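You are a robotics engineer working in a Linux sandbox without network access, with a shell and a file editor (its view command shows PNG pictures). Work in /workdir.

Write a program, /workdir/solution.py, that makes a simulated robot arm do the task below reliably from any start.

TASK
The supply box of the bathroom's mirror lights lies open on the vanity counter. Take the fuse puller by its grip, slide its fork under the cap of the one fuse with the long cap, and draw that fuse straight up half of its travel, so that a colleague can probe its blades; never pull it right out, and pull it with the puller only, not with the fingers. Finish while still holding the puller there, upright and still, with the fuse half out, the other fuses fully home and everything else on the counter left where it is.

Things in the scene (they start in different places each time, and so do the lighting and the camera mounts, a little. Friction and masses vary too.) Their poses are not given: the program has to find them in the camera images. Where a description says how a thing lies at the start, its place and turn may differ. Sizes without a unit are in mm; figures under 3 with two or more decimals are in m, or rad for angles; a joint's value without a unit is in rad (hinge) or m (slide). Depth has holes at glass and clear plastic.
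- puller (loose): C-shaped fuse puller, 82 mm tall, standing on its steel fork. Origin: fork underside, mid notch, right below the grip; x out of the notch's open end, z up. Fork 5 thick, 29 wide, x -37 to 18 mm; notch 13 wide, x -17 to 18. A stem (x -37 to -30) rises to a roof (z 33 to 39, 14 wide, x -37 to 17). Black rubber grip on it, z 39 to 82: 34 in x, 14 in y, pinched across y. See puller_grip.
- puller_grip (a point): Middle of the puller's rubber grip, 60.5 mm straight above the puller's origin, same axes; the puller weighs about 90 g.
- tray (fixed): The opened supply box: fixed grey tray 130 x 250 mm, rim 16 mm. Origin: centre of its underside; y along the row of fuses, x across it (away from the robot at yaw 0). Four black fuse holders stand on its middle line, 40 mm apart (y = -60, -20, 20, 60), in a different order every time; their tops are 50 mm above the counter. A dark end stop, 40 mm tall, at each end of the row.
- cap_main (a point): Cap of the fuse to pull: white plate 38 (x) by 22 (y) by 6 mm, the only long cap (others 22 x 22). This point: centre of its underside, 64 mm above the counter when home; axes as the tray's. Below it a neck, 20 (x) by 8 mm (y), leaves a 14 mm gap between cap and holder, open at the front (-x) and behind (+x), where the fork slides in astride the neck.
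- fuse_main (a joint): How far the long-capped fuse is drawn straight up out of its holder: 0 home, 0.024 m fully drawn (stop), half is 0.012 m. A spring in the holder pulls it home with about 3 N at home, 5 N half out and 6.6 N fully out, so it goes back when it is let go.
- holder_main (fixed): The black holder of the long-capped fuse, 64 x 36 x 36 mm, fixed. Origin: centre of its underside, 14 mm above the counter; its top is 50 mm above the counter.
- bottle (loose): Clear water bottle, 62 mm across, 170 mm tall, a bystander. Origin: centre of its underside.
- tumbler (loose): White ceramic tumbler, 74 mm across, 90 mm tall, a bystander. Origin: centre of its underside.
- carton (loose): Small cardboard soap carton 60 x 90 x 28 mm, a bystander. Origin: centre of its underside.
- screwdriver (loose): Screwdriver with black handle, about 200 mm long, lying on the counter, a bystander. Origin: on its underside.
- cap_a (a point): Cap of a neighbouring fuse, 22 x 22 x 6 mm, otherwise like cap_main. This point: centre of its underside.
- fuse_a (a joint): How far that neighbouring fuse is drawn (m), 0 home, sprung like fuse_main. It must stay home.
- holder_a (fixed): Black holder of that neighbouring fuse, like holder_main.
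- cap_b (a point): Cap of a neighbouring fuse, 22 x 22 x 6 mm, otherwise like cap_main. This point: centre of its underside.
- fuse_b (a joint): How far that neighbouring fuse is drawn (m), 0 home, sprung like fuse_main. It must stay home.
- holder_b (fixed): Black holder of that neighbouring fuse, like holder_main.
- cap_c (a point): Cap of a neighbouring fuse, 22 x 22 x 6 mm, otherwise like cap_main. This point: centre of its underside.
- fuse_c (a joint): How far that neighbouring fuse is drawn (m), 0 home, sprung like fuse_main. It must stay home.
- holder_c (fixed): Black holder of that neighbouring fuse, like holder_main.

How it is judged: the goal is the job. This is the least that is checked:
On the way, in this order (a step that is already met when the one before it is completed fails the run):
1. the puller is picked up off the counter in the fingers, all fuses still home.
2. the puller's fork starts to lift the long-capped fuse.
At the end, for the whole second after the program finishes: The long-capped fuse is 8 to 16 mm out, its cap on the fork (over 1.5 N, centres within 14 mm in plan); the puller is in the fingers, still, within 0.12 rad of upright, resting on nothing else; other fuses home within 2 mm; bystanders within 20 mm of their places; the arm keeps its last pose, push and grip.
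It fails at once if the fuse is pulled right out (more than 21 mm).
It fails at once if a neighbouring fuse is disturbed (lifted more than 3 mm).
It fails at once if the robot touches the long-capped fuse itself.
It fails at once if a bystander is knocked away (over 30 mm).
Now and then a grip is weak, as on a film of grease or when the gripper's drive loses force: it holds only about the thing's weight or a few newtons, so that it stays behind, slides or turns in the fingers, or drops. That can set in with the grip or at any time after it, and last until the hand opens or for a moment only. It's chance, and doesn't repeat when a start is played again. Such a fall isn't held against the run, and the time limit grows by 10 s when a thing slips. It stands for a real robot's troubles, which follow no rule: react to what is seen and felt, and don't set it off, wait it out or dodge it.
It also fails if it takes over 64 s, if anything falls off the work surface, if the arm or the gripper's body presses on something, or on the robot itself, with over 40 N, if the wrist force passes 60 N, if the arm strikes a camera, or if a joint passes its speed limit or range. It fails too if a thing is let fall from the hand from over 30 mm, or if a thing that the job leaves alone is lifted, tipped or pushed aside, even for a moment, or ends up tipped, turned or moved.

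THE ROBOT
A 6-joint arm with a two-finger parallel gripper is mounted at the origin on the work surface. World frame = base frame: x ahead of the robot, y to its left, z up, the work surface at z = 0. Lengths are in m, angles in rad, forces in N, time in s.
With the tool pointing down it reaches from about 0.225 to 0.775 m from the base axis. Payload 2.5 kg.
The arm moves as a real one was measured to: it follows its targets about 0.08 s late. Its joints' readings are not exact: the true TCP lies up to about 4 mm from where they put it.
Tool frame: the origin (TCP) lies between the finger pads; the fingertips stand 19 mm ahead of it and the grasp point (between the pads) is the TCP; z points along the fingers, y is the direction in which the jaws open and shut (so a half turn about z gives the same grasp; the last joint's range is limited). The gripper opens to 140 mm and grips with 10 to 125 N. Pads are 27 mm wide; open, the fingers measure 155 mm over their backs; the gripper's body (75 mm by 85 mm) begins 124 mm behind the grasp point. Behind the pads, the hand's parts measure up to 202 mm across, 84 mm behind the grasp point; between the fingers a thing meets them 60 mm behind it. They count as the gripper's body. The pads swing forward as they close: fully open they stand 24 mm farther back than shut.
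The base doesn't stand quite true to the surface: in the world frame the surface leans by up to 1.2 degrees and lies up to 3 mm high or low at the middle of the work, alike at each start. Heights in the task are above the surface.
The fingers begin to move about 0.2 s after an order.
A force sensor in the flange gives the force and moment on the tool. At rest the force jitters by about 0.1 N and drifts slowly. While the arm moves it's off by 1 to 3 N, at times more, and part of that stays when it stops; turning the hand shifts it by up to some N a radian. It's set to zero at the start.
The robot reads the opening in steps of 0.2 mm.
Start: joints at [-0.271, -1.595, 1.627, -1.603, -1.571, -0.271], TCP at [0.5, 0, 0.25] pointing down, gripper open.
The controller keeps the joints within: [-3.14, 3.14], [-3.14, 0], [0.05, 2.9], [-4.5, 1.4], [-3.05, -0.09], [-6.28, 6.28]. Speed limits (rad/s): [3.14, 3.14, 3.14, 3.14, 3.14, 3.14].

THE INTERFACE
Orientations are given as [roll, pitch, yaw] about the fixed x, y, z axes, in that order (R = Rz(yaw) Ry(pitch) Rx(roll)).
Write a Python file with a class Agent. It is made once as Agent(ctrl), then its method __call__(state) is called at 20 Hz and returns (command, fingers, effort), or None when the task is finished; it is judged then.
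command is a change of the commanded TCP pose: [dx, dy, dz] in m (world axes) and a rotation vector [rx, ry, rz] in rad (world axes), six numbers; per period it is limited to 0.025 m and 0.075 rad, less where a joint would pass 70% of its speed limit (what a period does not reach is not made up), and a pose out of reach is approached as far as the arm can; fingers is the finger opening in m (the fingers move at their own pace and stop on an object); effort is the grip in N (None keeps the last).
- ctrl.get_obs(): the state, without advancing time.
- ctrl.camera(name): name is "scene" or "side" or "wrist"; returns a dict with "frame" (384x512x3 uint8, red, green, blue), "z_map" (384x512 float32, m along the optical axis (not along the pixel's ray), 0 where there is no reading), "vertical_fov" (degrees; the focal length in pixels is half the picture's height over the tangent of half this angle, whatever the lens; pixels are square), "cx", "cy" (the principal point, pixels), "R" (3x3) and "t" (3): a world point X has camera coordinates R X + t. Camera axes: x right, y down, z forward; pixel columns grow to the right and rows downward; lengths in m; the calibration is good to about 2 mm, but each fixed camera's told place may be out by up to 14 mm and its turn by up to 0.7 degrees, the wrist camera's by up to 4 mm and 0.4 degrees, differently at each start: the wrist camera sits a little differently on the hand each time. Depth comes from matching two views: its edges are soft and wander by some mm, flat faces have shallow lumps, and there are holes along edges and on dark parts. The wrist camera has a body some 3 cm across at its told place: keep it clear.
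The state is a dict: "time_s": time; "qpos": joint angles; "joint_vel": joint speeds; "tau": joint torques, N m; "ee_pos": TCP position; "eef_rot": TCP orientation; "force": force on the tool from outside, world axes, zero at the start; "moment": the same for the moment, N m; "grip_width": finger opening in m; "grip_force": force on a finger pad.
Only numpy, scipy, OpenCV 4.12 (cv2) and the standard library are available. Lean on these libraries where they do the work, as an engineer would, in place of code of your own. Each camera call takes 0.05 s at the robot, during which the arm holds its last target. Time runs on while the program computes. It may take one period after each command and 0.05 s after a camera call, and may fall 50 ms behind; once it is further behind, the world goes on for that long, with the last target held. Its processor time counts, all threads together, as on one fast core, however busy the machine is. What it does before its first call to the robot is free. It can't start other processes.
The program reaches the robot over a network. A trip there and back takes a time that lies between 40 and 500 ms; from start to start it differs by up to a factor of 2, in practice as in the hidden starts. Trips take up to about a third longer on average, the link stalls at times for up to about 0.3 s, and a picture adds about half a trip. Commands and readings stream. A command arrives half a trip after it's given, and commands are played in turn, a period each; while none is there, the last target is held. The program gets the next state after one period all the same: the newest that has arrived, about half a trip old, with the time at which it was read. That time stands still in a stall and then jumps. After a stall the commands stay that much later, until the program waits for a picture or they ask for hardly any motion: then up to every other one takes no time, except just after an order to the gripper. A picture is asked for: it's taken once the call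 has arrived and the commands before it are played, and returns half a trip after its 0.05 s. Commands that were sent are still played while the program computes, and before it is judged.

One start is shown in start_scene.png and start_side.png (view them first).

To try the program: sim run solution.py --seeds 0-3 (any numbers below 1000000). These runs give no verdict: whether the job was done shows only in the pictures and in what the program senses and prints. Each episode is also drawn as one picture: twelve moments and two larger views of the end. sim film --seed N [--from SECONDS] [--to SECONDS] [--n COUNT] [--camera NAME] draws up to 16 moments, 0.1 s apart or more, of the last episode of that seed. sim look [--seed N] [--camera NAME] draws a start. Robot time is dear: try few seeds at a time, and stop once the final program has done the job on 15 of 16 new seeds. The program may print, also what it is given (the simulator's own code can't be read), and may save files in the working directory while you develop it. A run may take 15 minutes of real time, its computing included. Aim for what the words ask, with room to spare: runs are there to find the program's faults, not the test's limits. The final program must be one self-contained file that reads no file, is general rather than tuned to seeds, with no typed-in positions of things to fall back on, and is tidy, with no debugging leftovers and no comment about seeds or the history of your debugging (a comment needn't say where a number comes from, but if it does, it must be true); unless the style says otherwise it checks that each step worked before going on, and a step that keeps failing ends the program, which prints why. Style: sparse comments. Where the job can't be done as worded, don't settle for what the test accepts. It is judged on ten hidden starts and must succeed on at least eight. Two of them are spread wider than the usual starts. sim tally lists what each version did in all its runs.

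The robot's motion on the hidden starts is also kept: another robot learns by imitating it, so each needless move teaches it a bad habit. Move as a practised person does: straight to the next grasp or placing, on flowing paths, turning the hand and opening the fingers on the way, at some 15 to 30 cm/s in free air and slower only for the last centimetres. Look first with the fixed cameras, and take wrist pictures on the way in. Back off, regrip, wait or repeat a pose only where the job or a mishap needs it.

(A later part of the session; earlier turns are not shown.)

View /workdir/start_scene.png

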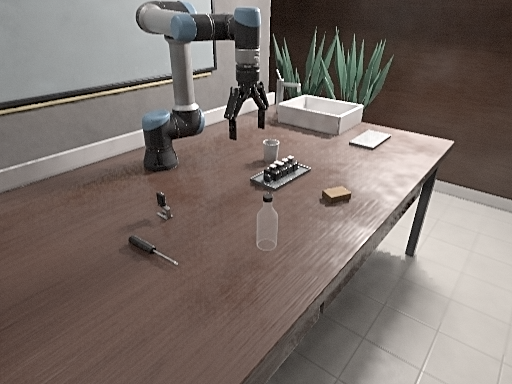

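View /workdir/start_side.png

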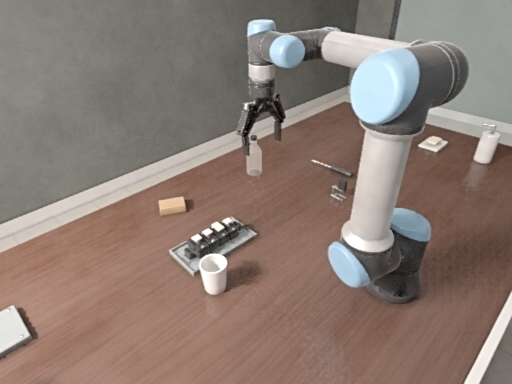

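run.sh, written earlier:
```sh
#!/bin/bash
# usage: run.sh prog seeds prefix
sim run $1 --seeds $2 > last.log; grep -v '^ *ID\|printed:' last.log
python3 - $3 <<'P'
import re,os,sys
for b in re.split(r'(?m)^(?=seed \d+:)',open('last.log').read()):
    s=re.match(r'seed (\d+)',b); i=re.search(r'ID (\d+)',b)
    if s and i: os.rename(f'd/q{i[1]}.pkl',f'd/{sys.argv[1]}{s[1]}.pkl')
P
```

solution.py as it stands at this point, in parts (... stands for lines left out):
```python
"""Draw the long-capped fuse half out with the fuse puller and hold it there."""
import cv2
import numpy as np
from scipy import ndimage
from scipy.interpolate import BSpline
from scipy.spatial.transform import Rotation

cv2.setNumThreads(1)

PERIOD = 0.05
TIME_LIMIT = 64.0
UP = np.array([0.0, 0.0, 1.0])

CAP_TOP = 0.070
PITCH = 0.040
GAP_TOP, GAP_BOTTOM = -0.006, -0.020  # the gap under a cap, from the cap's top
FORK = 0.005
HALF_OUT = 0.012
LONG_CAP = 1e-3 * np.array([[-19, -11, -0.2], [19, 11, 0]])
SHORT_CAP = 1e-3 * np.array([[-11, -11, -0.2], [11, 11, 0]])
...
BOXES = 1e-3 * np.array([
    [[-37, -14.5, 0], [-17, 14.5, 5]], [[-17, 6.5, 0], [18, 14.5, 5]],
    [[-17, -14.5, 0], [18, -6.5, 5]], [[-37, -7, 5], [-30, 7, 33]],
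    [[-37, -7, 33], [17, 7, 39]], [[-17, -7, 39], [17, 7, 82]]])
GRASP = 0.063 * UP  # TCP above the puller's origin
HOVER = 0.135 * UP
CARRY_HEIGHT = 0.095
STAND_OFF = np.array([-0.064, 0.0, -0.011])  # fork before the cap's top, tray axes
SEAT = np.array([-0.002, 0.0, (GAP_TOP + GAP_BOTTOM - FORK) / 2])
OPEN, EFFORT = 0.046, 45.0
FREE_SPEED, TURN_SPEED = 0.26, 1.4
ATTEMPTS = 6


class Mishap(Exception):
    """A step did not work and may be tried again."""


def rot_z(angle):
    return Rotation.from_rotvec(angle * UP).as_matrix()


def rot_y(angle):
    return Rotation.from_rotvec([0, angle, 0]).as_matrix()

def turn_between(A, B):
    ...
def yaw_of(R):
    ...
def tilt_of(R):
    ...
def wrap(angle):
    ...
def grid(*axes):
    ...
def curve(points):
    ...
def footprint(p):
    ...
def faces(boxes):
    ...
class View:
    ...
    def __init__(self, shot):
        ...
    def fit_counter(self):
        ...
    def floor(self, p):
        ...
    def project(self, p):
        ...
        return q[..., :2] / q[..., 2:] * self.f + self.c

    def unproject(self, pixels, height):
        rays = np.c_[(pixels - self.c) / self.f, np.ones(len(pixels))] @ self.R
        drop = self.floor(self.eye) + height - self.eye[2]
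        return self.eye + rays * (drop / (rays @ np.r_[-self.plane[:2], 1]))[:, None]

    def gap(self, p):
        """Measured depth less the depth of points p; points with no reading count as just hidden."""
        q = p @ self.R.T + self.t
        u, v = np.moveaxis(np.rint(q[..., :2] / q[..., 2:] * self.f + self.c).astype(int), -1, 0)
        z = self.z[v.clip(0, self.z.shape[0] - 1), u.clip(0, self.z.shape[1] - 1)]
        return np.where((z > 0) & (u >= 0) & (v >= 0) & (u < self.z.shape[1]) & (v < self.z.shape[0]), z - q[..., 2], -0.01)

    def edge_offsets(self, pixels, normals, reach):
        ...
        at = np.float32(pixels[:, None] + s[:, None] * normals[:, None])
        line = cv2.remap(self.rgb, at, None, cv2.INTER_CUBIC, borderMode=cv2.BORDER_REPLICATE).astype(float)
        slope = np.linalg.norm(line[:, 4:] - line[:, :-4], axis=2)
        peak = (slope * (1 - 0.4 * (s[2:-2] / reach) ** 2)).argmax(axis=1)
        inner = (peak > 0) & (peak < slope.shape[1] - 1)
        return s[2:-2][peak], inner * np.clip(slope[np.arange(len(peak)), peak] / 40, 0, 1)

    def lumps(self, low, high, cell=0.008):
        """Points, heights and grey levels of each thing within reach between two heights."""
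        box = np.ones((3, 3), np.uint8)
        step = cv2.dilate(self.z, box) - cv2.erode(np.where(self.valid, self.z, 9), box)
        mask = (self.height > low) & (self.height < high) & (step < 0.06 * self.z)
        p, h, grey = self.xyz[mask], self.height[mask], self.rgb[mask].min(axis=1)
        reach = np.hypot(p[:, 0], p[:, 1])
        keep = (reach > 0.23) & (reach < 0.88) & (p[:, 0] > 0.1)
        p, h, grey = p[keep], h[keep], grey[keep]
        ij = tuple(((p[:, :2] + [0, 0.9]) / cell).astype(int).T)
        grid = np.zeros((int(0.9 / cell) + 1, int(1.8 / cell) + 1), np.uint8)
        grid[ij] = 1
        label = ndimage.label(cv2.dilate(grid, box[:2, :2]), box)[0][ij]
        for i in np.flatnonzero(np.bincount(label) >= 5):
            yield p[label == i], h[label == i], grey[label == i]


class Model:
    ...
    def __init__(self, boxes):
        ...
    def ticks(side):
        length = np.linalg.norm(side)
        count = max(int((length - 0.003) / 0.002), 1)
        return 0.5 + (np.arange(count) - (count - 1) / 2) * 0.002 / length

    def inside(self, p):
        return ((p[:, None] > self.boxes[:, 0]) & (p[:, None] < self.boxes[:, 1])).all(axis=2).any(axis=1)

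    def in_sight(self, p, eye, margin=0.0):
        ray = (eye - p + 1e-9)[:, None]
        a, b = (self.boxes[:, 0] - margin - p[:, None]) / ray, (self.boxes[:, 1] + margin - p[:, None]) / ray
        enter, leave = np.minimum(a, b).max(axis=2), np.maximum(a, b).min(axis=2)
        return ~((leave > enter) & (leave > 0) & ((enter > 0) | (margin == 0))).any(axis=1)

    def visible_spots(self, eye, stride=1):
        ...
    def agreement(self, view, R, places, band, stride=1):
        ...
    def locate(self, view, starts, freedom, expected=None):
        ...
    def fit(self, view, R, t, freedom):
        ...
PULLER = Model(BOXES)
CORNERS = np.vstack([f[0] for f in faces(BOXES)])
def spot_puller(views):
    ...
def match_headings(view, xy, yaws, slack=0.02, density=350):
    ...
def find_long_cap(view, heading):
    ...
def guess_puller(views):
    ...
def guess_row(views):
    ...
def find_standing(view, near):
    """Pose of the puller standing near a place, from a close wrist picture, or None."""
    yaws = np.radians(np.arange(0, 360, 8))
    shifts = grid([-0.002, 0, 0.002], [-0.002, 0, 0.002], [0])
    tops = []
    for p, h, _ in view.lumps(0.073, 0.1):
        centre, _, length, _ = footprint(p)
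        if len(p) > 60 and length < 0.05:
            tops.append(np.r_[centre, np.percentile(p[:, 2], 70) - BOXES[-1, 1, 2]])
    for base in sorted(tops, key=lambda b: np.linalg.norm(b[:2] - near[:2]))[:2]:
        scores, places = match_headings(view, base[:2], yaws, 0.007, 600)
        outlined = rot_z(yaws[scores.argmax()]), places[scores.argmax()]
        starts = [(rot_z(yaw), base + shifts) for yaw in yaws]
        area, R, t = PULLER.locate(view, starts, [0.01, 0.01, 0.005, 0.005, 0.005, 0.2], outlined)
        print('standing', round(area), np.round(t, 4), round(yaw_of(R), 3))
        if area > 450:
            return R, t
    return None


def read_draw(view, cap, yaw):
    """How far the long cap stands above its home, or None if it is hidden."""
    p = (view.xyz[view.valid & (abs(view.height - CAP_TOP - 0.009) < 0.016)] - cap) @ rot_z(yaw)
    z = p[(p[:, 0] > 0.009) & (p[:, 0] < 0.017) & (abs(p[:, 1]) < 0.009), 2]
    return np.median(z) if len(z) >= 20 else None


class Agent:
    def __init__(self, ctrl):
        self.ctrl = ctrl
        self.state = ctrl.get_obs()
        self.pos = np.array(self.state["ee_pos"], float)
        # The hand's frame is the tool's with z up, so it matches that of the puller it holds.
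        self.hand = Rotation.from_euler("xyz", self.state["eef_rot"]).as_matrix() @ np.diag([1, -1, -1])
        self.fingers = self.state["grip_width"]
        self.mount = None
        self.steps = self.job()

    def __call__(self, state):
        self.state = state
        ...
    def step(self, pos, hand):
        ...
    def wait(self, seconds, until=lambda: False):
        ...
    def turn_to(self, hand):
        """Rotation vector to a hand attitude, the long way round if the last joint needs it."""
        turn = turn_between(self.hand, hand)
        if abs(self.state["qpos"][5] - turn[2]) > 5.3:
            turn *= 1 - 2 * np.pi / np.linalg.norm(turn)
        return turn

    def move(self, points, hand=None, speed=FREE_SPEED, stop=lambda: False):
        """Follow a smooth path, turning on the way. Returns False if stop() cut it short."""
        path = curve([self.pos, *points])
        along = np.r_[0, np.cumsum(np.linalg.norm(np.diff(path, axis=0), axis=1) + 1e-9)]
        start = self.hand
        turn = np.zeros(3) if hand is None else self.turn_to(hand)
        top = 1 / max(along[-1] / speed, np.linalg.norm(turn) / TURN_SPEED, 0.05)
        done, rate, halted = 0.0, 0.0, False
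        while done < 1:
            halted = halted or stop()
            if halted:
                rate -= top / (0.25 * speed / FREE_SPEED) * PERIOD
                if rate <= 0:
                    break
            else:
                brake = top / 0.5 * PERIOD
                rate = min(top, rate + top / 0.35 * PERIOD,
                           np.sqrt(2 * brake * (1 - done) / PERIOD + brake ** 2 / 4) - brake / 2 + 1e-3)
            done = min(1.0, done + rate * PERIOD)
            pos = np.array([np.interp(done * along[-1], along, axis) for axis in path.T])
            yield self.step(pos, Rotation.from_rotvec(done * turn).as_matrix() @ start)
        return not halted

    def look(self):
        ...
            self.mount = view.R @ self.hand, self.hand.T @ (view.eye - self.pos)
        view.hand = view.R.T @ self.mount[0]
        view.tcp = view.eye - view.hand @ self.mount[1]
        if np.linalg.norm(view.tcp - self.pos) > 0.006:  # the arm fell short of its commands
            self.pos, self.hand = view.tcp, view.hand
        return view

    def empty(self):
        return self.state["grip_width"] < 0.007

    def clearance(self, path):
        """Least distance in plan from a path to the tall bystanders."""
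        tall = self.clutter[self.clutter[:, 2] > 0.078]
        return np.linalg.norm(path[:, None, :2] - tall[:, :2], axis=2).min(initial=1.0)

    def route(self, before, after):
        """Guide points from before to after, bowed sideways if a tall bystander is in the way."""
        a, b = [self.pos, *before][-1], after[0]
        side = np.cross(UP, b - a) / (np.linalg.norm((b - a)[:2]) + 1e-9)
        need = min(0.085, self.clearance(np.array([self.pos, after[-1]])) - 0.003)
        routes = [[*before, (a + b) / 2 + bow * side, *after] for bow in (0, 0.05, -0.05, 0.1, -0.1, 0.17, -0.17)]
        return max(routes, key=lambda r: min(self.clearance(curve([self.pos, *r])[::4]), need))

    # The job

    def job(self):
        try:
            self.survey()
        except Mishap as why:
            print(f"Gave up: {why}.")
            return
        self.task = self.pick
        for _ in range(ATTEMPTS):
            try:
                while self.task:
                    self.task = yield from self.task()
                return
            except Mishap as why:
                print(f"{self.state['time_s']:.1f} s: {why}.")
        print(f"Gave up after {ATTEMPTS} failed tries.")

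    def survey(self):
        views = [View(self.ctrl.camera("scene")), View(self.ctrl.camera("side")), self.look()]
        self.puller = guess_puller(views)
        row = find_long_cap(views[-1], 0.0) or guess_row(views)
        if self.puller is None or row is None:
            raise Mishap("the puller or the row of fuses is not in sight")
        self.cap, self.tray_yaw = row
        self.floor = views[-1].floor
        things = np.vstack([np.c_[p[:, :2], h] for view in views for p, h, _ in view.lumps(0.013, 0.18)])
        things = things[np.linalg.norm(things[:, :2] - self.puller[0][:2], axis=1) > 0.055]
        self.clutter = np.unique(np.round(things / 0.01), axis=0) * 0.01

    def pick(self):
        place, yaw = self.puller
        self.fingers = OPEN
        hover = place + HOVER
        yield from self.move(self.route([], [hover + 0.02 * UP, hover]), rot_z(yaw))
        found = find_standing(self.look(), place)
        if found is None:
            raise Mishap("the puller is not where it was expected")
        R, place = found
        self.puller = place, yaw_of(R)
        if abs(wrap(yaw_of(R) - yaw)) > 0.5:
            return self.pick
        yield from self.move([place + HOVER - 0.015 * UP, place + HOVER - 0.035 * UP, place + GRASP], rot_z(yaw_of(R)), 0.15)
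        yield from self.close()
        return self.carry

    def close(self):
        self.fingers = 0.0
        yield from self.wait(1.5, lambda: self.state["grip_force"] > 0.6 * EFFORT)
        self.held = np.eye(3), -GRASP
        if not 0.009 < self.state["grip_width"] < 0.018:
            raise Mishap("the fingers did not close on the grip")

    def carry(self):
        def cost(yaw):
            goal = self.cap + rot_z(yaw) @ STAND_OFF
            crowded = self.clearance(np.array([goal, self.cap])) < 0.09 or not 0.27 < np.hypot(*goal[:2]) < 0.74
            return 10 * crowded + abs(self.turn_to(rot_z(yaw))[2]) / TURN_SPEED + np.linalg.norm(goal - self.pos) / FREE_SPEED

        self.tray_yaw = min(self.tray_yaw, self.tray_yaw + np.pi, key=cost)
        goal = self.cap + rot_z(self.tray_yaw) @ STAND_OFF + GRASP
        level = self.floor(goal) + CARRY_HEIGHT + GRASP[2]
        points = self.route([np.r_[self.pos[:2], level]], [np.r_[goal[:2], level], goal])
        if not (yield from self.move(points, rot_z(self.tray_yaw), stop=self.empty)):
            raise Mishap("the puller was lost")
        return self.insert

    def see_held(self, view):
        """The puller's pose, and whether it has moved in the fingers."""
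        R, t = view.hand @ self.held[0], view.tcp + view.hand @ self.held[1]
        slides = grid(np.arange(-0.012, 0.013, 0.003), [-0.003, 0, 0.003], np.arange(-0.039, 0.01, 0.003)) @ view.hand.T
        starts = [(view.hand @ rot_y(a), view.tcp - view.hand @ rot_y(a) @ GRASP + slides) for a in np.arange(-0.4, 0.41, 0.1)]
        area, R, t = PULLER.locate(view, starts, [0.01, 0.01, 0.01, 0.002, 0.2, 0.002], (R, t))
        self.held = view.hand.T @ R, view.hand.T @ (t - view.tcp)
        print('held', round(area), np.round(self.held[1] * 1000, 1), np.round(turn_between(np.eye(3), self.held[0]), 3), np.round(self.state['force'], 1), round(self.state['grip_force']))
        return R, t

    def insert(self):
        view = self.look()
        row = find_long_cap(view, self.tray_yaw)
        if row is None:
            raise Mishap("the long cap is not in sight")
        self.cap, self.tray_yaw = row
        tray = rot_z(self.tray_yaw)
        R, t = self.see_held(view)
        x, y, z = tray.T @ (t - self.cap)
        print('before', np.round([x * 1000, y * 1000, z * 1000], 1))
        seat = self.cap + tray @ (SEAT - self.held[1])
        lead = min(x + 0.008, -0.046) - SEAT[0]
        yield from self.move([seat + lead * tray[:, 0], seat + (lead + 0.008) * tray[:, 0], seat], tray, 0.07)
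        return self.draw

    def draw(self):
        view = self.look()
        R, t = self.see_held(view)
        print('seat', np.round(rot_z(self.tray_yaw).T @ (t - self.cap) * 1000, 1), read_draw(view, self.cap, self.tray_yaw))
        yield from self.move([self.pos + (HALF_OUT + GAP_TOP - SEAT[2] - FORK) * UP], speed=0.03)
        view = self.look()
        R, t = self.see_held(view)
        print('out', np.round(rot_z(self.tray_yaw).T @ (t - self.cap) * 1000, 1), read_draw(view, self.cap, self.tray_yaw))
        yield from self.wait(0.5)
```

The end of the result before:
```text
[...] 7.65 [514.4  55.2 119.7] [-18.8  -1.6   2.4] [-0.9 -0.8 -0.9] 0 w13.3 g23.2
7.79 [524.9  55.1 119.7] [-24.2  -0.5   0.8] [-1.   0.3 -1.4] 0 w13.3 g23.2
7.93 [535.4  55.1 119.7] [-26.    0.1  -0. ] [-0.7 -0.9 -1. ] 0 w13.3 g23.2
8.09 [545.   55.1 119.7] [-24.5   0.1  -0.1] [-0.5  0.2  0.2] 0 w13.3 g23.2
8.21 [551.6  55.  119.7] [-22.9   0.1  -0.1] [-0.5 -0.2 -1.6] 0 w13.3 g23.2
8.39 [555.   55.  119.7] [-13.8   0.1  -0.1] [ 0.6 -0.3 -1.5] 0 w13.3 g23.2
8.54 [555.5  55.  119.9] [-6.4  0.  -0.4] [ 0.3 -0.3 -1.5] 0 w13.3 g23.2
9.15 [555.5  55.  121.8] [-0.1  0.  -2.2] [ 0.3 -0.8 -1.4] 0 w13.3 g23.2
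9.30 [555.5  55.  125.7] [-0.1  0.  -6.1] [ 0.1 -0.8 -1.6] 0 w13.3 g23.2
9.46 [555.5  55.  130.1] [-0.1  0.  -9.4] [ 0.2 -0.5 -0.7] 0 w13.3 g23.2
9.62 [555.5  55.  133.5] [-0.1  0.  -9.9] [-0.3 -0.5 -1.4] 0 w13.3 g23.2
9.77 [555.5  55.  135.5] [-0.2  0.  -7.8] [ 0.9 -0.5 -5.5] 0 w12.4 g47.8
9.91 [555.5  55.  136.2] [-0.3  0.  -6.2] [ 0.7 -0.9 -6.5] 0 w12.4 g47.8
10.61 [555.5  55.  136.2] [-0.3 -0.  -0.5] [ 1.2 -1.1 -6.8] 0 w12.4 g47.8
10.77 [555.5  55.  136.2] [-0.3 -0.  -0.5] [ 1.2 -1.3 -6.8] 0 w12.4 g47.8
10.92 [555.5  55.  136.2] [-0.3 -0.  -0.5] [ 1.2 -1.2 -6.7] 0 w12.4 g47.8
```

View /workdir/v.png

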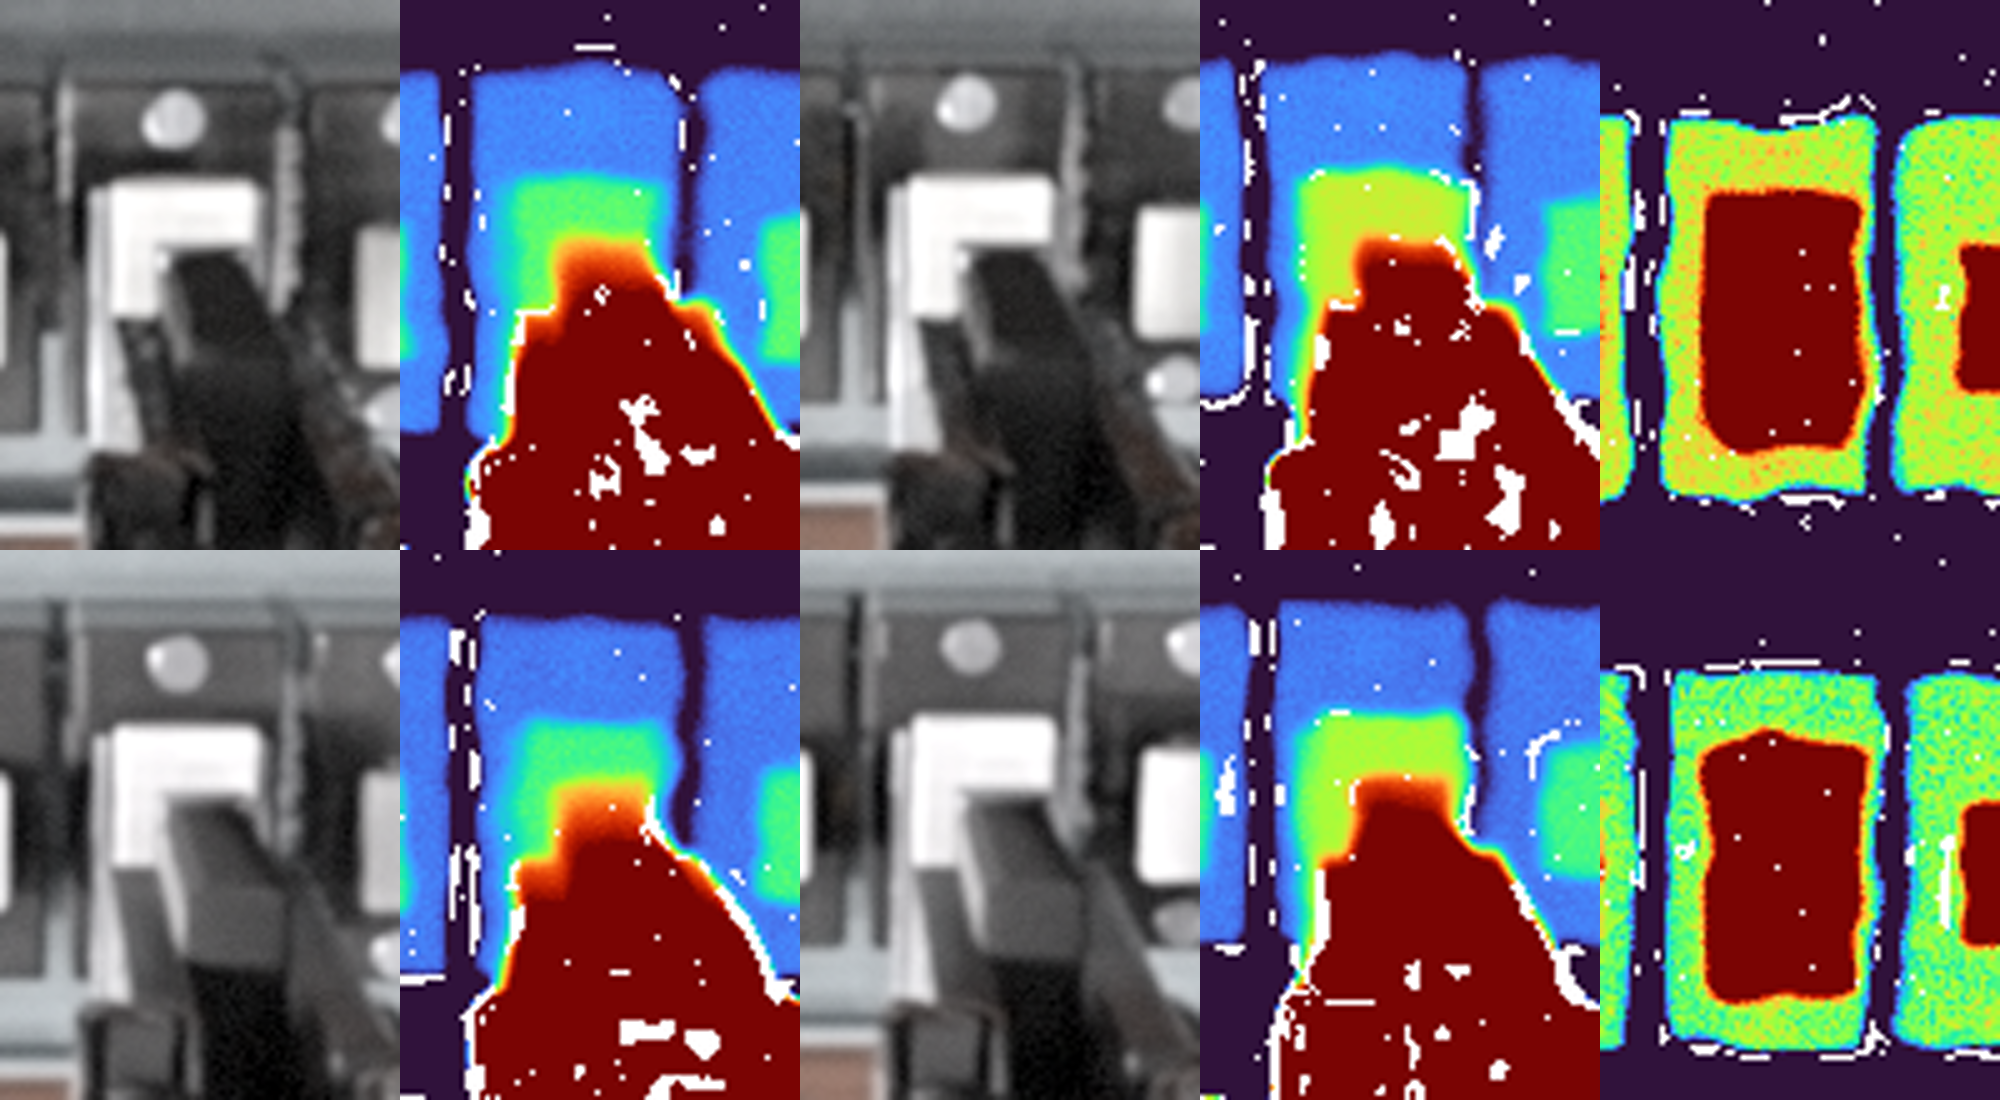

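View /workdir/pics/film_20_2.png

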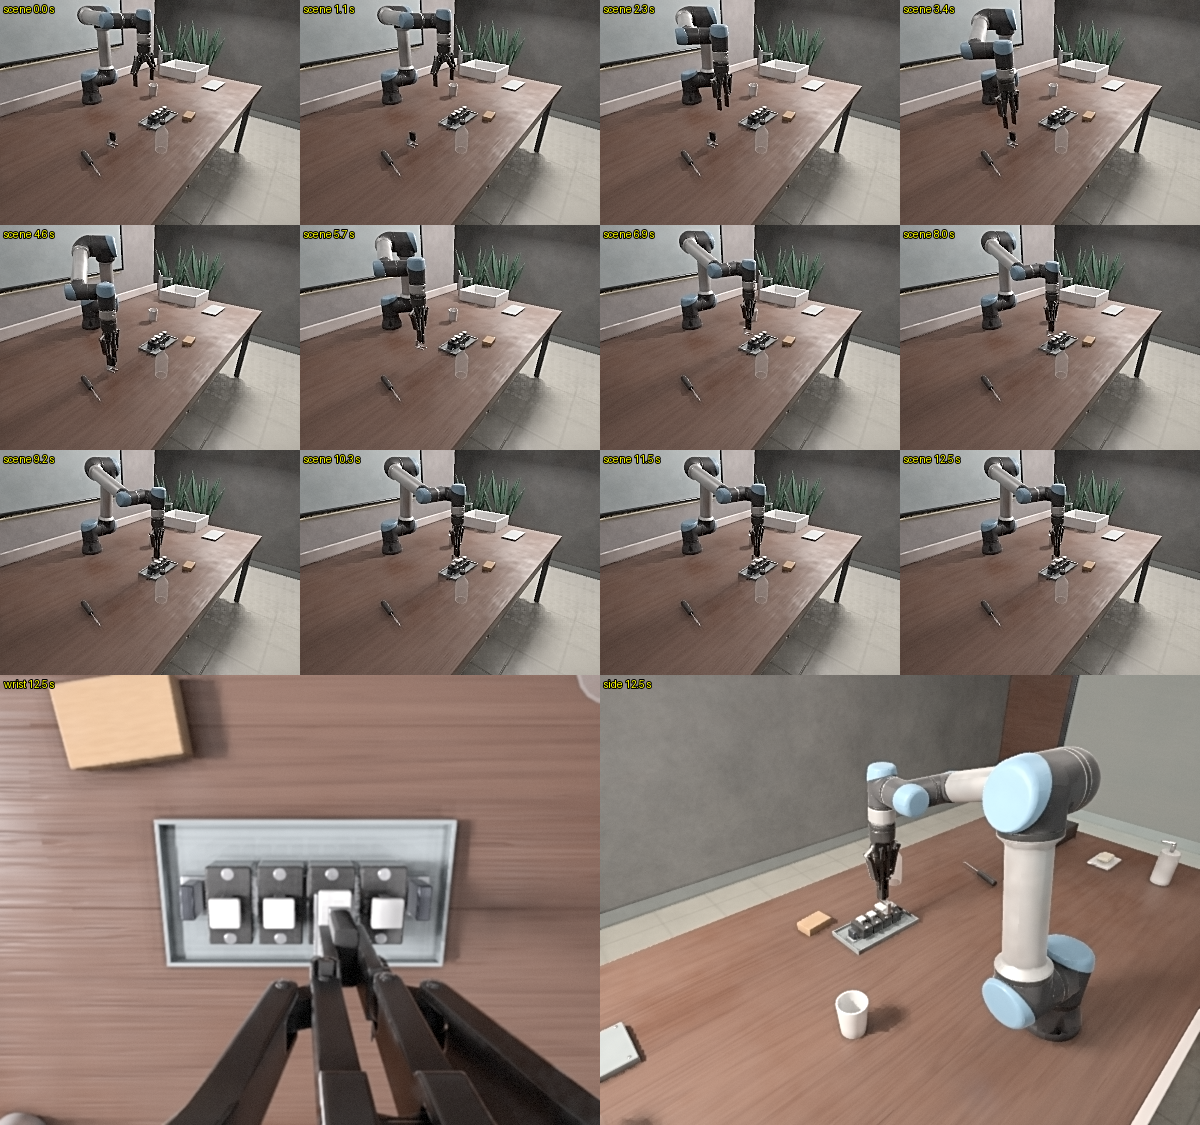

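```bash
cd /workdir; cp solution.py v1.py; python3 - <<'E'
t=open('solution.py').read()
t=t.replace('''class Mishap(Exception):
    """A step did not work and may be tried again."""


''','')
t=t.replace("from scipy.spatial.transform","from scipy.spatial import cKDTree\nfrom scipy.spatial.transform")
t=t.replace("ATTEMPTS = 6","MAX_TILT, MAX_SLIDE = 0.075, 0.005\nMISHAPS = 7").replace("TIME_LIMIT = 64.0","TIME_LIMIT = 64.0")
t=t.replace("def lumps(self, low, high, cell=0.008):","def lumps(self, low, high, known=None, cell=0.008):")
t=t.replace("of each thing within reach between two heights.","of each thing in reach between two heights, bar known points.")
t=t.replace("""        p, h, grey = p[keep], h[keep], grey[keep]
""","""        if known is not None:
            keep &= known.query(np.c_[p[:, :2], h], distance_upper_bound=0.011)[0] > 1
        p, h, grey = p[keep], h[keep], grey[keep]
""")
t=t.replace("        grid = np.zeros((int(0.9","        plan = np.zeros((int(0.9").replace("grid[ij] = 1","plan[ij] = 1").replace("cv2.dilate(grid,","cv2.dilate(plan,")
t=t.replace("view.lumps(0.073, 0.1):","view.lumps(0.075, view.below_hand()):")
t=t.replace("""        centre, _, length, _ = footprint(p)
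        if len(p) > 60 and length < 0.05:
            tops.append(np.r_[centre, np.percentile(p[:, 2], 70) - BOXES[-1, 1, 2]])
""","""        p = p[h > np.percentile(h, 90) - 0.007]
        if len(p) > 60 and footprint(p)[2] < 0.05:
            tops.append(np.r_[footprint(p)[0], np.percentile(p[:, 2], 70) - BOXES[-1, 1, 2]])
""")
t=t.replace("outlined = rot_z(yaws[scores.argmax()]), places[scores.argmax()]","outlined = rot_z(yaws[scores.argmax()]), np.r_[places[scores.argmax(), :2], base[2]]")
t=t.replace("if area > 450:","if area > 600:")
t=t.replace("    def gap(self, p):","""    def below_hand(self):
        return min(self.tcp[2] - self.floor(self.tcp) - 0.03, 0.145)

    def gap(self, p):""")
t=t[:t.index("def read_draw")]+'''def find_fallen(view, near, known):
    """Pose of the puller lying in any attitude near a place, or None."""
    lumps = [p for p, _, _ in view.lumps(0.008, view.below_hand(), known) if len(p) > 200 and 0.04 < footprint(p)[2] < 0.12]
    shifts = grid(*[[-0.006, 0, 0.006]] * 3)
    nudges = Rotation.from_rotvec(grid(*[[-0.13, 0, 0.13]] * 3)).as_matrix()
    for p in sorted(lumps, key=lambda p: np.linalg.norm(p.mean(axis=0) - near))[:2]:
        centre, coarse = p.mean(axis=0), []
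        cloud = cKDTree(p[::len(p) // 400 + 1])
        for R in Rotation.random(1500, random_state=0).as_matrix():
            spots = PULLER.visible_spots(R.T @ (view.eye - centre), 23)[0] @ R.T
            if len(spots) > 5:
                t = centre - spots.mean(axis=0)
                coarse.append((cloud.query(spots + t)[0].mean() + PULLER.distance((cloud.data[::6] - t) @ R).mean(), R, t))
        fits = []
        for _, R, t in sorted(coarse, key=lambda c: c[0])[:8]:
            starts = [(N @ R, centre + N @ (t - centre) + shifts) for N in nudges]
            fits.append(PULLER.locate(view, starts, FREE_FIT))
        area, R, t = max(fits, key=lambda f: f[0])
        print('fallen', round(area), np.round(t, 3), np.round(R[2], 2), np.mean(PULLER.distance((p - t) @ R) < 0.004))
        if area > 600 and np.mean(PULLER.distance((p - t) @ R) < 0.004) > 0.6:
            return R, t
    return None


def read_draw(view, cap, yaw):
    """How far the long cap stands above its home, or None if it is hidden."""
    p = (view.xyz[view.valid & (abs(view.height - CAP_TOP - 0.009) < 0.016)] - cap) @ rot_z(yaw)
    z = p[(p[:, 0] > 0.011) & (p[:, 0] < 0.017) & (abs(p[:, 1]) < 0.009), 2]
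    return np.median(z) if len(z) >= 20 else None


'''+t[t.index("class Agent"):t.index("    def empty(self)")]
t=t.replace("    def in_sight(self","""    def distance(self, p):
        out = np.maximum(self.boxes[:, 0] - p[:, None], p[:, None] - self.boxes[:, 1])
        return np.linalg.norm(out.clip(0), axis=2).min(axis=1)

    def in_sight(self""")
t=t.replace("MISHAPS = 7","MISHAPS = 7\nFREE_FIT = [0.01, 0.01, 0.01, 0.2, 0.2, 0.2]")
t=t.replace("""stop=lambda: False):
        \"\"\"Follow a smooth path, turning on the way. Returns""","""stop=lambda: False, grip=False):
        \"\"\"Follow a smooth path, turning on the way; grip orders the fingers shut in time for its end. Returns""")
t=t.replace("""            pos = np.array([np.interp""","""            if grip and not halted and (1 - done) * along[-1] < 0.002:
                self.fingers = 0.0
            pos = np.array([np.interp""")
t=t.replace("        self.mount = None\n","        self.mount = None\n        self.held = np.eye(3), -GRASP  # the puller's turn and place in the hand\n        self.off_centre = 0.0  # where the camera sees the middle of the jaws\n        self.mishaps = 0\n")
t+='''    def empty(self):
        return self.state["grip_width"] < 0.007

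    def weak(self):
        return self.state["grip_force"] < 0.7 * EFFORT

    def bumped(self, newtons):
        """A test for the force having changed from what it is now."""
        rest = np.array(self.state["force"])
        return lambda: np.linalg.norm(self.state["force"] - rest) > newtons

    def release(self, opening=OPEN):
        self.fingers = opening
        yield from self.wait(1.5, lambda: self.state["grip_width"] > opening - 0.006)

    def close(self, width=0.014):
        """Shut the fingers; True if they hold something of that width firmly."""
        self.fingers = 0.0
        yield from self.wait(1.5, lambda: self.state["grip_force"] > 5 or self.empty())
        yield from self.wait(0.2, lambda: not self.weak())
        return abs(self.state["grip_width"] - width) < 0.005 and not self.weak()

    def grasp_point(self, hand, place):
        return place + GRASP - self.off_centre * hand[:, 1]

    def see_held(self, view):
        """Measure how the puller sits in the fingers; returns its pose, or None if it isn't there."""
        expected = view.hand @ self.held[0], view.tcp + view.hand @ self.held[1]
        slides = grid(np.arange(-0.012, 0.013, 0.003), [-0.003, 0, 0.003], np.arange(-0.039, 0.01, 0.003))
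        turns = [view.hand @ rot_y(a) for a in np.arange(-0.4, 0.41, 0.1)]
        starts = [(R, view.tcp - R @ GRASP + slides @ view.hand.T) for R in turns]
        area, R, t = PULLER.locate(view, starts, [0.01, 0.01, 0.01, 0.002, 0.2, 0.002], expected)
        print('held', round(area), np.round(view.hand.T @ (t - view.tcp) * 1000, 1), np.round(turn_between(np.eye(3), view.hand.T @ R)[1], 3), np.round(self.state['force'], 1), round(self.state['grip_force']), np.round(rot_z(self.tray_yaw).T @ (t - self.cap) * 1000, 1))
        if self.empty() or area < 250:
            return None
        self.held = view.hand.T @ R, view.hand.T @ (t - view.tcp)
        self.off_centre = np.clip(self.held[1][1], -0.006, 0.006)
        return R, t

    def slipped(self):
        return tilt_of(self.held[0]) > MAX_TILT or self.held[1][2] + GRASP[2] < -MAX_SLIDE

    def clearance(self, path, above=0.078):
        """Least distance in plan from a path to the things higher than above."""
        tall = self.clutter.data[self.clutter.data[:, 2] > above]
        return np.linalg.norm(path[:, None, :2] - tall[:, :2], axis=2).min(initial=1.0)

    def route(self, before, after):
        """Guide points from before to after, bowed sideways if a tall bystander is in the way."""
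        a, b = [self.pos, *before][-1], after[0]
        side = np.cross(UP, b - a) / (np.linalg.norm((b - a)[:2]) + 1e-9)
        need = min(0.085, self.clearance(np.array([self.pos, after[-1]])) - 0.003)
        routes = [[*before, (a + b) / 2 + bow * side, *after] for bow in (0, 0.05, -0.05, 0.1, -0.1, 0.17, -0.17)]
        return max(routes, key=lambda r: min(self.clearance(curve([self.pos, *r])[::4]), need))

    def arm_fits(self, tcp, hand):
        """Whether the arm can take a leaning pose, clear of the tall bystanders."""
        wrist = tcp + 0.325 * hand[:, 2]
        return 0.3 < np.hypot(*wrist[:2]) < 0.76 and wrist[0] > 0 and self.clearance(np.linspace(tcp, (tcp + wrist) / 2, 5)) > 0.08

    # The job: each step returns the next one.

    def job(self):
        task = self.survey()
        while task:
            if self.mishaps >= MISHAPS or self.state["time_s"] > TIME_LIMIT:
                print("Gave up: the last step keeps failing or time has run out.")
                return
            task = yield from task()

    def mishap(self, why, remedy):
        print(f"{self.state['time_s']:.1f} s: {why}.")
        self.mishaps += 1
        return remedy

    def survey(self):
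        views = [View(self.ctrl.camera("scene")), View(self.ctrl.camera("side")), self.look()]
        self.puller = guess_puller(views)
        row = find_long_cap(views[-1], 0.0) or guess_row(views)
        if self.puller is None or row is None:
            print("Gave up: the puller or the row of fuses is not in sight.")
            return None
        self.cap, self.tray_yaw = row
        self.floor = views[-1].floor
        things = [np.vstack([np.c_[p[:, :2], h] for p, h, _ in view.lumps(low, 0.18)] or [np.zeros((0, 3))])
                  for view, low in zip(views, (0.013, 0.013, 0.007))]
        things = [p[np.linalg.norm(p[:, :2] - self.puller[0][:2], axis=1) > 0.055] for p in things]
        self.known = cKDTree(things[-1][::3])
        self.clutter = cKDTree(np.unique(np.round(np.vstack(things) / 0.01), axis=0) * 0.01)
        return self.pick

    def pick(self):
        place, yaw = self.puller
        self.fingers = OPEN
        hover = place + HOVER
        yield from self.move(self.route([], [hover + 0.02 * UP, hover]), rot_z(yaw))
        found = find_standing(self.look(), place)
        if found is None:
            return self.mishap("the puller is not standing where it was expected", self.search)
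        hand, place = rot_z(yaw_of(found[0])), found[1]
        self.puller = place, yaw_of(hand)
        if abs(wrap(yaw_of(hand) - yaw)) > 0.5 or np.linalg.norm(place + HOVER - hover) > 0.04:
            return self.mishap("the puller stands otherwise than expected", self.pick)
        goal = self.grasp_point(hand, place)
        arrived = yield from self.move([goal + 0.057 * UP, goal + 0.037 * UP, goal], hand, 0.15, self.bumped(12), grip=True)
        if not (arrived and (yield from self.close())):
            yield from self.release()
            return self.mishap("the fingers did not take the grip firmly", self.pick)
        self.held = np.eye(3), hand.T @ (place - goal)
        on_holder = place[2] - self.floor(place) > 0.03
        return self.insert if on_holder else self.carry

    def carry(self):
        def cost(yaw):
            goal = self.cap + rot_z(yaw) @ STAND_OFF
            crowded = self.clearance(np.array([goal, self.cap])) < 0.09 or not 0.27 < np.hypot(*goal[:2]) < 0.74
            return 10 * crowded + abs(self.turn_to(rot_z(yaw))[2]) / TURN_SPEED + np.linalg.norm(goal - self.pos) / FREE_SPEED

        def lost():
            if self.empty():
                self.lose()
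            return self.empty()

        self.tray_yaw = min(self.tray_yaw, self.tray_yaw + np.pi, key=cost)
        goal = self.cap + rot_z(self.tray_yaw) @ STAND_OFF + GRASP
        level = self.floor(goal) + CARRY_HEIGHT + GRASP[2]
        start = self.puller
        points = self.route([np.r_[self.pos[:2], level]], [np.r_[goal[:2], level], goal])
        if (yield from self.move(points, rot_z(self.tray_yaw), stop=lost)):
            return self.insert
        if np.linalg.norm(self.puller[0] - start[0]) < 0.03:
            self.puller = start
            return self.mishap("the puller stayed behind", self.pick)
        return self.mishap("the puller dropped", self.search)

    def insert(self):
        """Look at fork and cap, and slide the fork in unless it is seated already."""
        view = self.look()
        pose = self.see_held(view)
        if pose is None:
            return self.dropped()
        row = find_long_cap(view, self.tray_yaw)
        self.cap, self.tray_yaw = row or (self.cap, self.tray_yaw)
        tray = rot_z(self.tray_yaw)
        x, y, z = tray.T @ (pose[1] - self.cap)
        astride = x > -0.02 and abs(y) < 0.005
        if self.slipped():
            return self.mishap("the puller has slipped in the fingers", self.regrip if astride else self.back_out)
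        if abs(x - SEAT[0]) < 0.004 and abs(y) < 0.002 and z + FORK < GAP_TOP + 0.002:
            self.fork = pose[1]
            return self.draw
        if row is None and x < -0.045:
            self.cap = (guess_row([view]) or (self.cap,))[0]
            yield from self.move([self.cap + tray @ STAND_OFF + GRASP], tray, 0.1)
            return self.mishap("the long cap is not in sight", self.insert)
        seat = self.cap + tray @ (SEAT - self.held[1])
        lead = [] if astride else [seat + (min(x, -0.054) + d - SEAT[0]) * tray[:, 0] for d in (0.008, 0.016)]
        bumped = self.bumped(7)
        speed = 0.15 if abs(y) > 0.015 else 0.07
        if abs(y) > 0.015:
            yield from self.move([seat + (STAND_OFF - SEAT) @ tray.T], tray, speed)
            return self.insert
        if not (yield from self.move([*lead, seat], tray, speed, lambda: bumped() or self.empty())):
            if self.empty():
                return self.dropped()
            yield from self.withdraw()
            return self.mishap("the fork met resistance", self.insert)
        return self.insert

    def draw(self):
        """Lift the fuse to half its travel, checked by the cap's height and the spring's pull."""
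        rest = self.state["force"][2]
        rise = HALF_OUT + 0.0005 - (self.fork[2] + FORK - self.cap[2] - GAP_TOP)
        for _ in range(3):
            yield from self.move([self.pos + rise * UP], speed=0.03, stop=self.bumped(15))
            view = self.look()
            pose = self.see_held(view)
            if pose is None:
                return self.dropped()
            if self.slipped() or self.weak():
                return self.mishap("the grip gave way under the pull", self.regrip)
            by_fork = pose[1][2] + FORK - self.cap[2] - GAP_TOP
            out = read_draw(view, self.cap, self.tray_yaw)
            out = by_fork if out is None else out
            pull = rest - self.state["force"][2]
            if abs(out - by_fork) > 0.004:
                break
            if abs(out - HALF_OUT) < 0.0017 and pull > 2:
                print(f"Holding the fuse {1000 * out:.1f} mm out, pulling {pull:.1f} N.")
                return None
            rise = HALF_OUT - max(out, by_fork)
        return self.mishap("the fuse does not follow the fork", self.regrip)

    # Remedies

    def lose(self):
        where = np.array(self.state["ee_pos"])
        self.puller = np.r_[where[:2], self.floor(where)], yaw_of(self.hand)

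    def dropped(self):
        self.lose()
        yield from self.release()
        return self.mishap("the puller is out of the fingers", self.search)

    def withdraw(self):
        """Straight back along the fork, out from under the cap."""
        out = rot_z(self.tray_yaw)[:, 0]
        x = out @ (self.pos + self.hand @ self.held[1] - self.cap)
        if x > STAND_OFF[0] + 0.008:
            yield from self.move([self.pos + (STAND_OFF[0] - x) * out], speed=0.07)

    def back_out(self):
        yield from self.withdraw()
        return self.set_down

    def regrip(self):
        """Stand the puller on the holder, let go and take it afresh."""
        R, t = self.hand @ self.held[0], self.pos + self.hand @ self.held[1]
        drop = (CORNERS @ R.T + t)[:, 2].min() - self.cap[2] - GAP_BOTTOM - 0.0005
        yield from self.move([self.pos - max(drop, 0) * UP], speed=0.04)
        yield from self.release()
        view = self.look()
        base = np.r_[t[:2], self.cap[2] + GAP_BOTTOM]
        places = base + grid(*[np.arange(-0.009, 0.01, 0.003)] * 2, [0])
        starts = [(rot_z(self.tray_yaw + a), places) for a in np.arange(-0.2, 0.21, 0.05)]
        area, R, place = PULLER.locate(view, starts, [0.01, 0.01, 0.003, 0.005, 0.05, 0.1])
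        print('on holder', round(area), np.round(rot_z(self.tray_yaw).T @ (place - self.cap) * 1000, 1), np.round(turn_between(rot_z(self.tray_yaw), R), 3))
        self.puller = place, yaw_of(R)
        if area < 300 or tilt_of(R) > 0.15:
            return self.mishap("the puller is not standing on the holder", self.search)
        hand = rot_z(self.tray_yaw)
        goal = self.grasp_point(hand, place)
        yield from self.move([goal], hand, 0.06, grip=True)
        self.held = np.eye(3), hand.T @ (place - goal)
        if not (yield from self.close()):
            return self.mishap("the fingers did not take the grip firmly", self.regrip)
        return self.insert

    def set_down(self):
        """Stand the held puller upright on a free spot of the counter and let go."""
        R, t = self.hand @ self.held[0], self.pos + self.hand @ self.held[1]
        options = []
        spots = t[:2] + grid(*[np.arange(-0.21, 0.22, 0.03)] * 2)
        spots = [s for s in spots if 0.33 < np.hypot(*s) < 0.68 and self.clearance(s[None], 0) > 0.06]
        for spot in sorted(spots, key=lambda s: np.linalg.norm(s - t[:2]))[:12]:
            for yaw in yaw_of(R) + np.radians(np.arange(0, 360, 20)):
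                hand = rot_z(yaw) @ self.held[0].T
                tcp = np.r_[spot, self.floor(spot)] - hand @ self.held[1]
                if self.arm_fits(tcp, hand):
                    options.append((np.linalg.norm(self.turn_to(hand)) + 5 * np.linalg.norm(spot - t[:2]), tcp, hand))
        if not options:
            print("Gave up: there is no free spot to stand the puller on.")
            return None
        _, tcp, hand = min(options, key=lambda o: o[0])
        leaning = tilt_of(hand) > 0.5 or tilt_of(self.hand) > 0.3
        level = max(self.pos[2], tcp[2] + (0.11 if leaning else 0.0))
        points = self.route([np.r_[self.pos[:2], level]], [np.r_[tcp[:2], level], tcp + 0.02 * UP])
        if not (yield from self.move(points, hand, 0.2, self.empty)):
            return self.dropped
        view = self.look()
        R, t = view.hand @ self.held[0], view.tcp + view.hand @ self.held[1]
        places = t + grid(*[np.arange(-0.009, 0.01, 0.003)] * 3)
        turns = [R @ N for N in Rotation.from_rotvec(grid([-0.15, 0, 0.15], [-0.15, 0, 0.15], [0])).as_matrix()]
        area, *seen = PULLER.locate(view, [(N, places) for N in turns], FREE_FIT, (R, t))
        print('setdown', round(area), np.round((seen[1] - t) * 1000, 1), round(tilt_of(seen[0]), 2))
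        if area > 400:
            R, t = seen
        corners = CORNERS @ R.T + t
        drop = (corners[:, 2] - view.floor(corners)).min() - 0.001
        yield from self.move([view.tcp - drop * UP], speed=0.04, stop=self.bumped(8))
        yield from self.release(self.state["grip_width"] + 0.03)
        self.puller = np.r_[t[:2], self.floor(t)], yaw_of(R)
        if leaning:
            yield from self.move([self.pos + 0.06 * hand[:, 2] + 0.02 * UP, self.pos + 0.06 * hand[:, 2] + 0.1 * UP], speed=0.15)
        else:
            yield from self.move([self.puller[0] + HOVER], rot_z(self.puller[1]), 0.15)
        return self.pick

    def search(self):
        """Look down on where the puller was last, from higher up if that shows nothing."""
        near, yaw = self.puller
        hand = rot_z(yaw_of(self.hand))
        self.fingers = OPEN
        for height in (0.18, 0.3):
            above = np.r_[near[:2], self.floor(near) + height] - 0.04 * hand[:, 0]
            yield from self.move([np.r_[self.pos[:2], above[2]], above], hand)
            view = self.look()
            found = find_standing(view, near)
            if found:
                self.puller = found[1], yaw_of(found[0])
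                return self.pick
            found = find_fallen(view, near, self.known)
            if found:
                return lambda: self.lift_fallen(view, *found)
        self.puller = guess_puller([View(self.ctrl.camera("scene")), View(self.ctrl.camera("side")), view]) or self.puller
        return self.mishap("the puller is not in sight of the wrist camera", self.pick)

    def lift_fallen(self, view, R, t):
        """Take the lying puller by its grip with a leaning hand, so that it can be stood up."""
        around = view.xyz[view.valid & (view.height > 0.004) & (view.height < view.below_hand())]
        around = around[np.linalg.norm(around - t, axis=1) < 0.25]
        around = around[PULLER.distance((around - t) @ R) > 0.005]
        options = []
        for quarter, lean, back, up in grid(range(4), np.arange(-1.05, 1.06, 0.15), [0, 0.004, 0.008, 0.012, 0.016], [0.058, 0.066]):
            hand = R @ rot_z(quarter * np.pi / 2) @ rot_y(lean)
            if tilt_of(hand) > 0.9:
                continue
            width = 0.034 if quarter % 2 else 0.014
            half = width / 2 + 0.009
            tcp = t + up * R[:, 2] + back * hand[:, 2]
            tips = tcp + grid([-0.0135, 0.0135], [-half - 0.007, half + 0.007], [-0.019]) @ hand.T
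            if (tips[:, 2] - view.floor(tips)).min() < 0.003 or not self.arm_fits(tcp, hand):
                continue
            x, y, z = ((around - tcp) @ hand).T
            fingers = (abs(x) < 0.016) & (abs(y) < half + 0.01) & (z > -0.021)
            knuckles = (abs(x) < 0.024) & (abs(y) < 0.065) & (z > 0.04)
            if (fingers | knuckles).sum() < 8:
                cost = max(tilt_of(hand), abs(lean)) + 25 * back + 0.1 * np.linalg.norm(self.turn_to(hand))
                options.append((cost, tcp, hand, width))
        if not options:
            print("Gave up: the fallen puller lies where the fingers can't get at its grip.")
            return None
        _, tcp, hand, width = min(options, key=lambda o: o[0])
        self.fingers = width + 0.018
        self.puller = np.r_[t[:2], self.floor(t)], yaw_of(hand)
        goal, out = tcp - self.off_centre * hand[:, 1], hand[:, 2]
        yield from self.move([goal + 0.07 * out + 0.06 * UP, goal + 0.07 * out, goal + 0.025 * out], hand)
        yield from self.wait(0.3)
        arrived = yield from self.move([goal], speed=0.025, stop=self.bumped(6))
        if not arrived:
            yield from self.move([self.pos + 0.004 * UP], speed=0.03)
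        if not (yield from self.close(width)):
            yield from self.release(width + 0.018)
            yield from self.move([self.pos + 0.06 * out], speed=0.15)
            return self.mishap("the fingers missed the fallen puller", self.search)
        self.held = hand.T @ R, hand.T @ (t - self.pos)
        return self.set_down
'''
t=t.replace("return self.dropped()","return self.dropped")
open('solution.py','w').write(t)
E
cat > inj.py <<'E'


_B = Agent
class Agent(_B):
    """Test harness: lets the fingers go slack for a moment."""
    def __init__(s, ctrl):
        super().__init__(ctrl); s.n = None; s.armed = False; s.k = 0
    def carry(s):
        s.t0 = getattr(s, 't0', 0) or len(s.log); return (yield from super().carry())
    def draw(s):
        s.t1 = getattr(s, 't1', 0) or len(s.log); return (yield from super().draw())
    def __call__(s, st):
        r = super().__call__(st)
        t = getattr(s, WHEN, 0)
        if r is not None and t and DELAY <= len(s.log) - t < DELAY + DUR: return r[0], WIDTH, EFF
        return r
E
inj(){ (cat solution.py rec.py; echo "WHEN,DELAY,DUR,WIDTH,EFF=$1"; cat inj.py) > dev.py; ./run.sh dev.py $2 $3; }; declare -f inj > inj.sh
inj "'t0',16,5,0.03,45" 4-5 c;  inj "'t1',10,3,0.016,45" 6-6 c
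```

```text
seed 4: ran (16.63 s, 0.61 s of it while the program computed)
  peaks (forces smoothed over 0.04 s; joint_speed as a share of its limit): {'wrist_N': 6.38, 'joint_speed': 0.37}
    standing 1033 [ 0.4456 -0.256  -0.0048] -1.586
    6.2 s: the puller dropped.
    standing 983 [ 0.4938 -0.0772 -0.003 ] -2.266
    standing 1038 [ 0.4934 -0.0757 -0.0033] -2.243
    held 666 [ -0.4  -0.7 -62.3] -0.001 [ 6.8  5.5 -0.8] 44 [-64.1  -0.7  -9.1]
    held 702 [  0.5  -0.1 -61.8] -0.01 [ 6.8  6.1 -1. ] 44 [ -1.7   0.5 -15. ]
    held 650 [  0.5   0.  -61.8] -0.011 [ 7.9  4.5 -6.6] 44 [-0.7  0.7  0.8]
    Holding the fuse 11.2 mm out, pulling 5.6 N.
seed 5: ran (11.16 s, 0.92 s of it while the program computed)
  peaks (forces smoothed over 0.04 s; joint_speed as a share of its limit): {'wrist_N': 3.45, 'joint_speed': 0.55}
    standing 1103 [ 0.4437 -0.2934 -0.0024] 1.487
    7.3 s: the puller dropped.
    fallen 1266 [ 0.529 -0.164  0.049] [ 0.91 -0.01 -0.41] 0.8772757923128793
    Gave up: the fallen puller lies where the fingers can't get at its grip.
seed 4 drawn, picture: /workdir/pics/film_22_4.png
seed 5 drawn, picture: /workdir/pics/film_22_5.png
2 run
seed 6: ran (16.42 s, 0.65 s of it while the program computed)
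  peaks (forces smoothed over 0.04 s; joint_speed as a share of its limit): {'wrist_N': 6.67, 'joint_speed': 0.49}
    standing 1117 [ 0.6072 -0.1387  0.0036] 2.227
    held 705 [  0.3  -1.3 -62.9] -0.004 [-3.8 -9.  -1.2] 44 [-63.4  -1.4  -9.5]
    held 754 [  1.6  -0.8 -62.7] -0.02 [-3.8 -9.2 -1. ] 44 [ -1.2   0.5 -15.3]
    held 602 [ -8.8  -0.9 -82.4] 0.022 [-3.7 -9.3 -1.4] 45 [-11.    0.4 -18.5]
    9.7 s: the grip gave way under the pull.
    on holder 994 [-10.5   0.5 -20.7] [ 0.002 -0.013  0.042]
    held 668 [ -0.8  -1.  -62.3] 0.013 [-4.2 -9.3  2.3] 44 [-11.5   0.4 -19.8]
    held 720 [  0.2  -1.  -62.4] -0.004 [-4.  -9.4 -1.4] 44 [ -1.1  -0.  -15.8]
    held 643 [  0.8  -1.1 -62. ] -0.012 [-3.2 -9.5 -6.3] 44 [-0.  -0.1  1.3]
    Holding the fuse 11.8 mm out, pulling 4.8 N.
seed 6 drawn, picture: /workdir/pics/film_23_6.png
1 run
```

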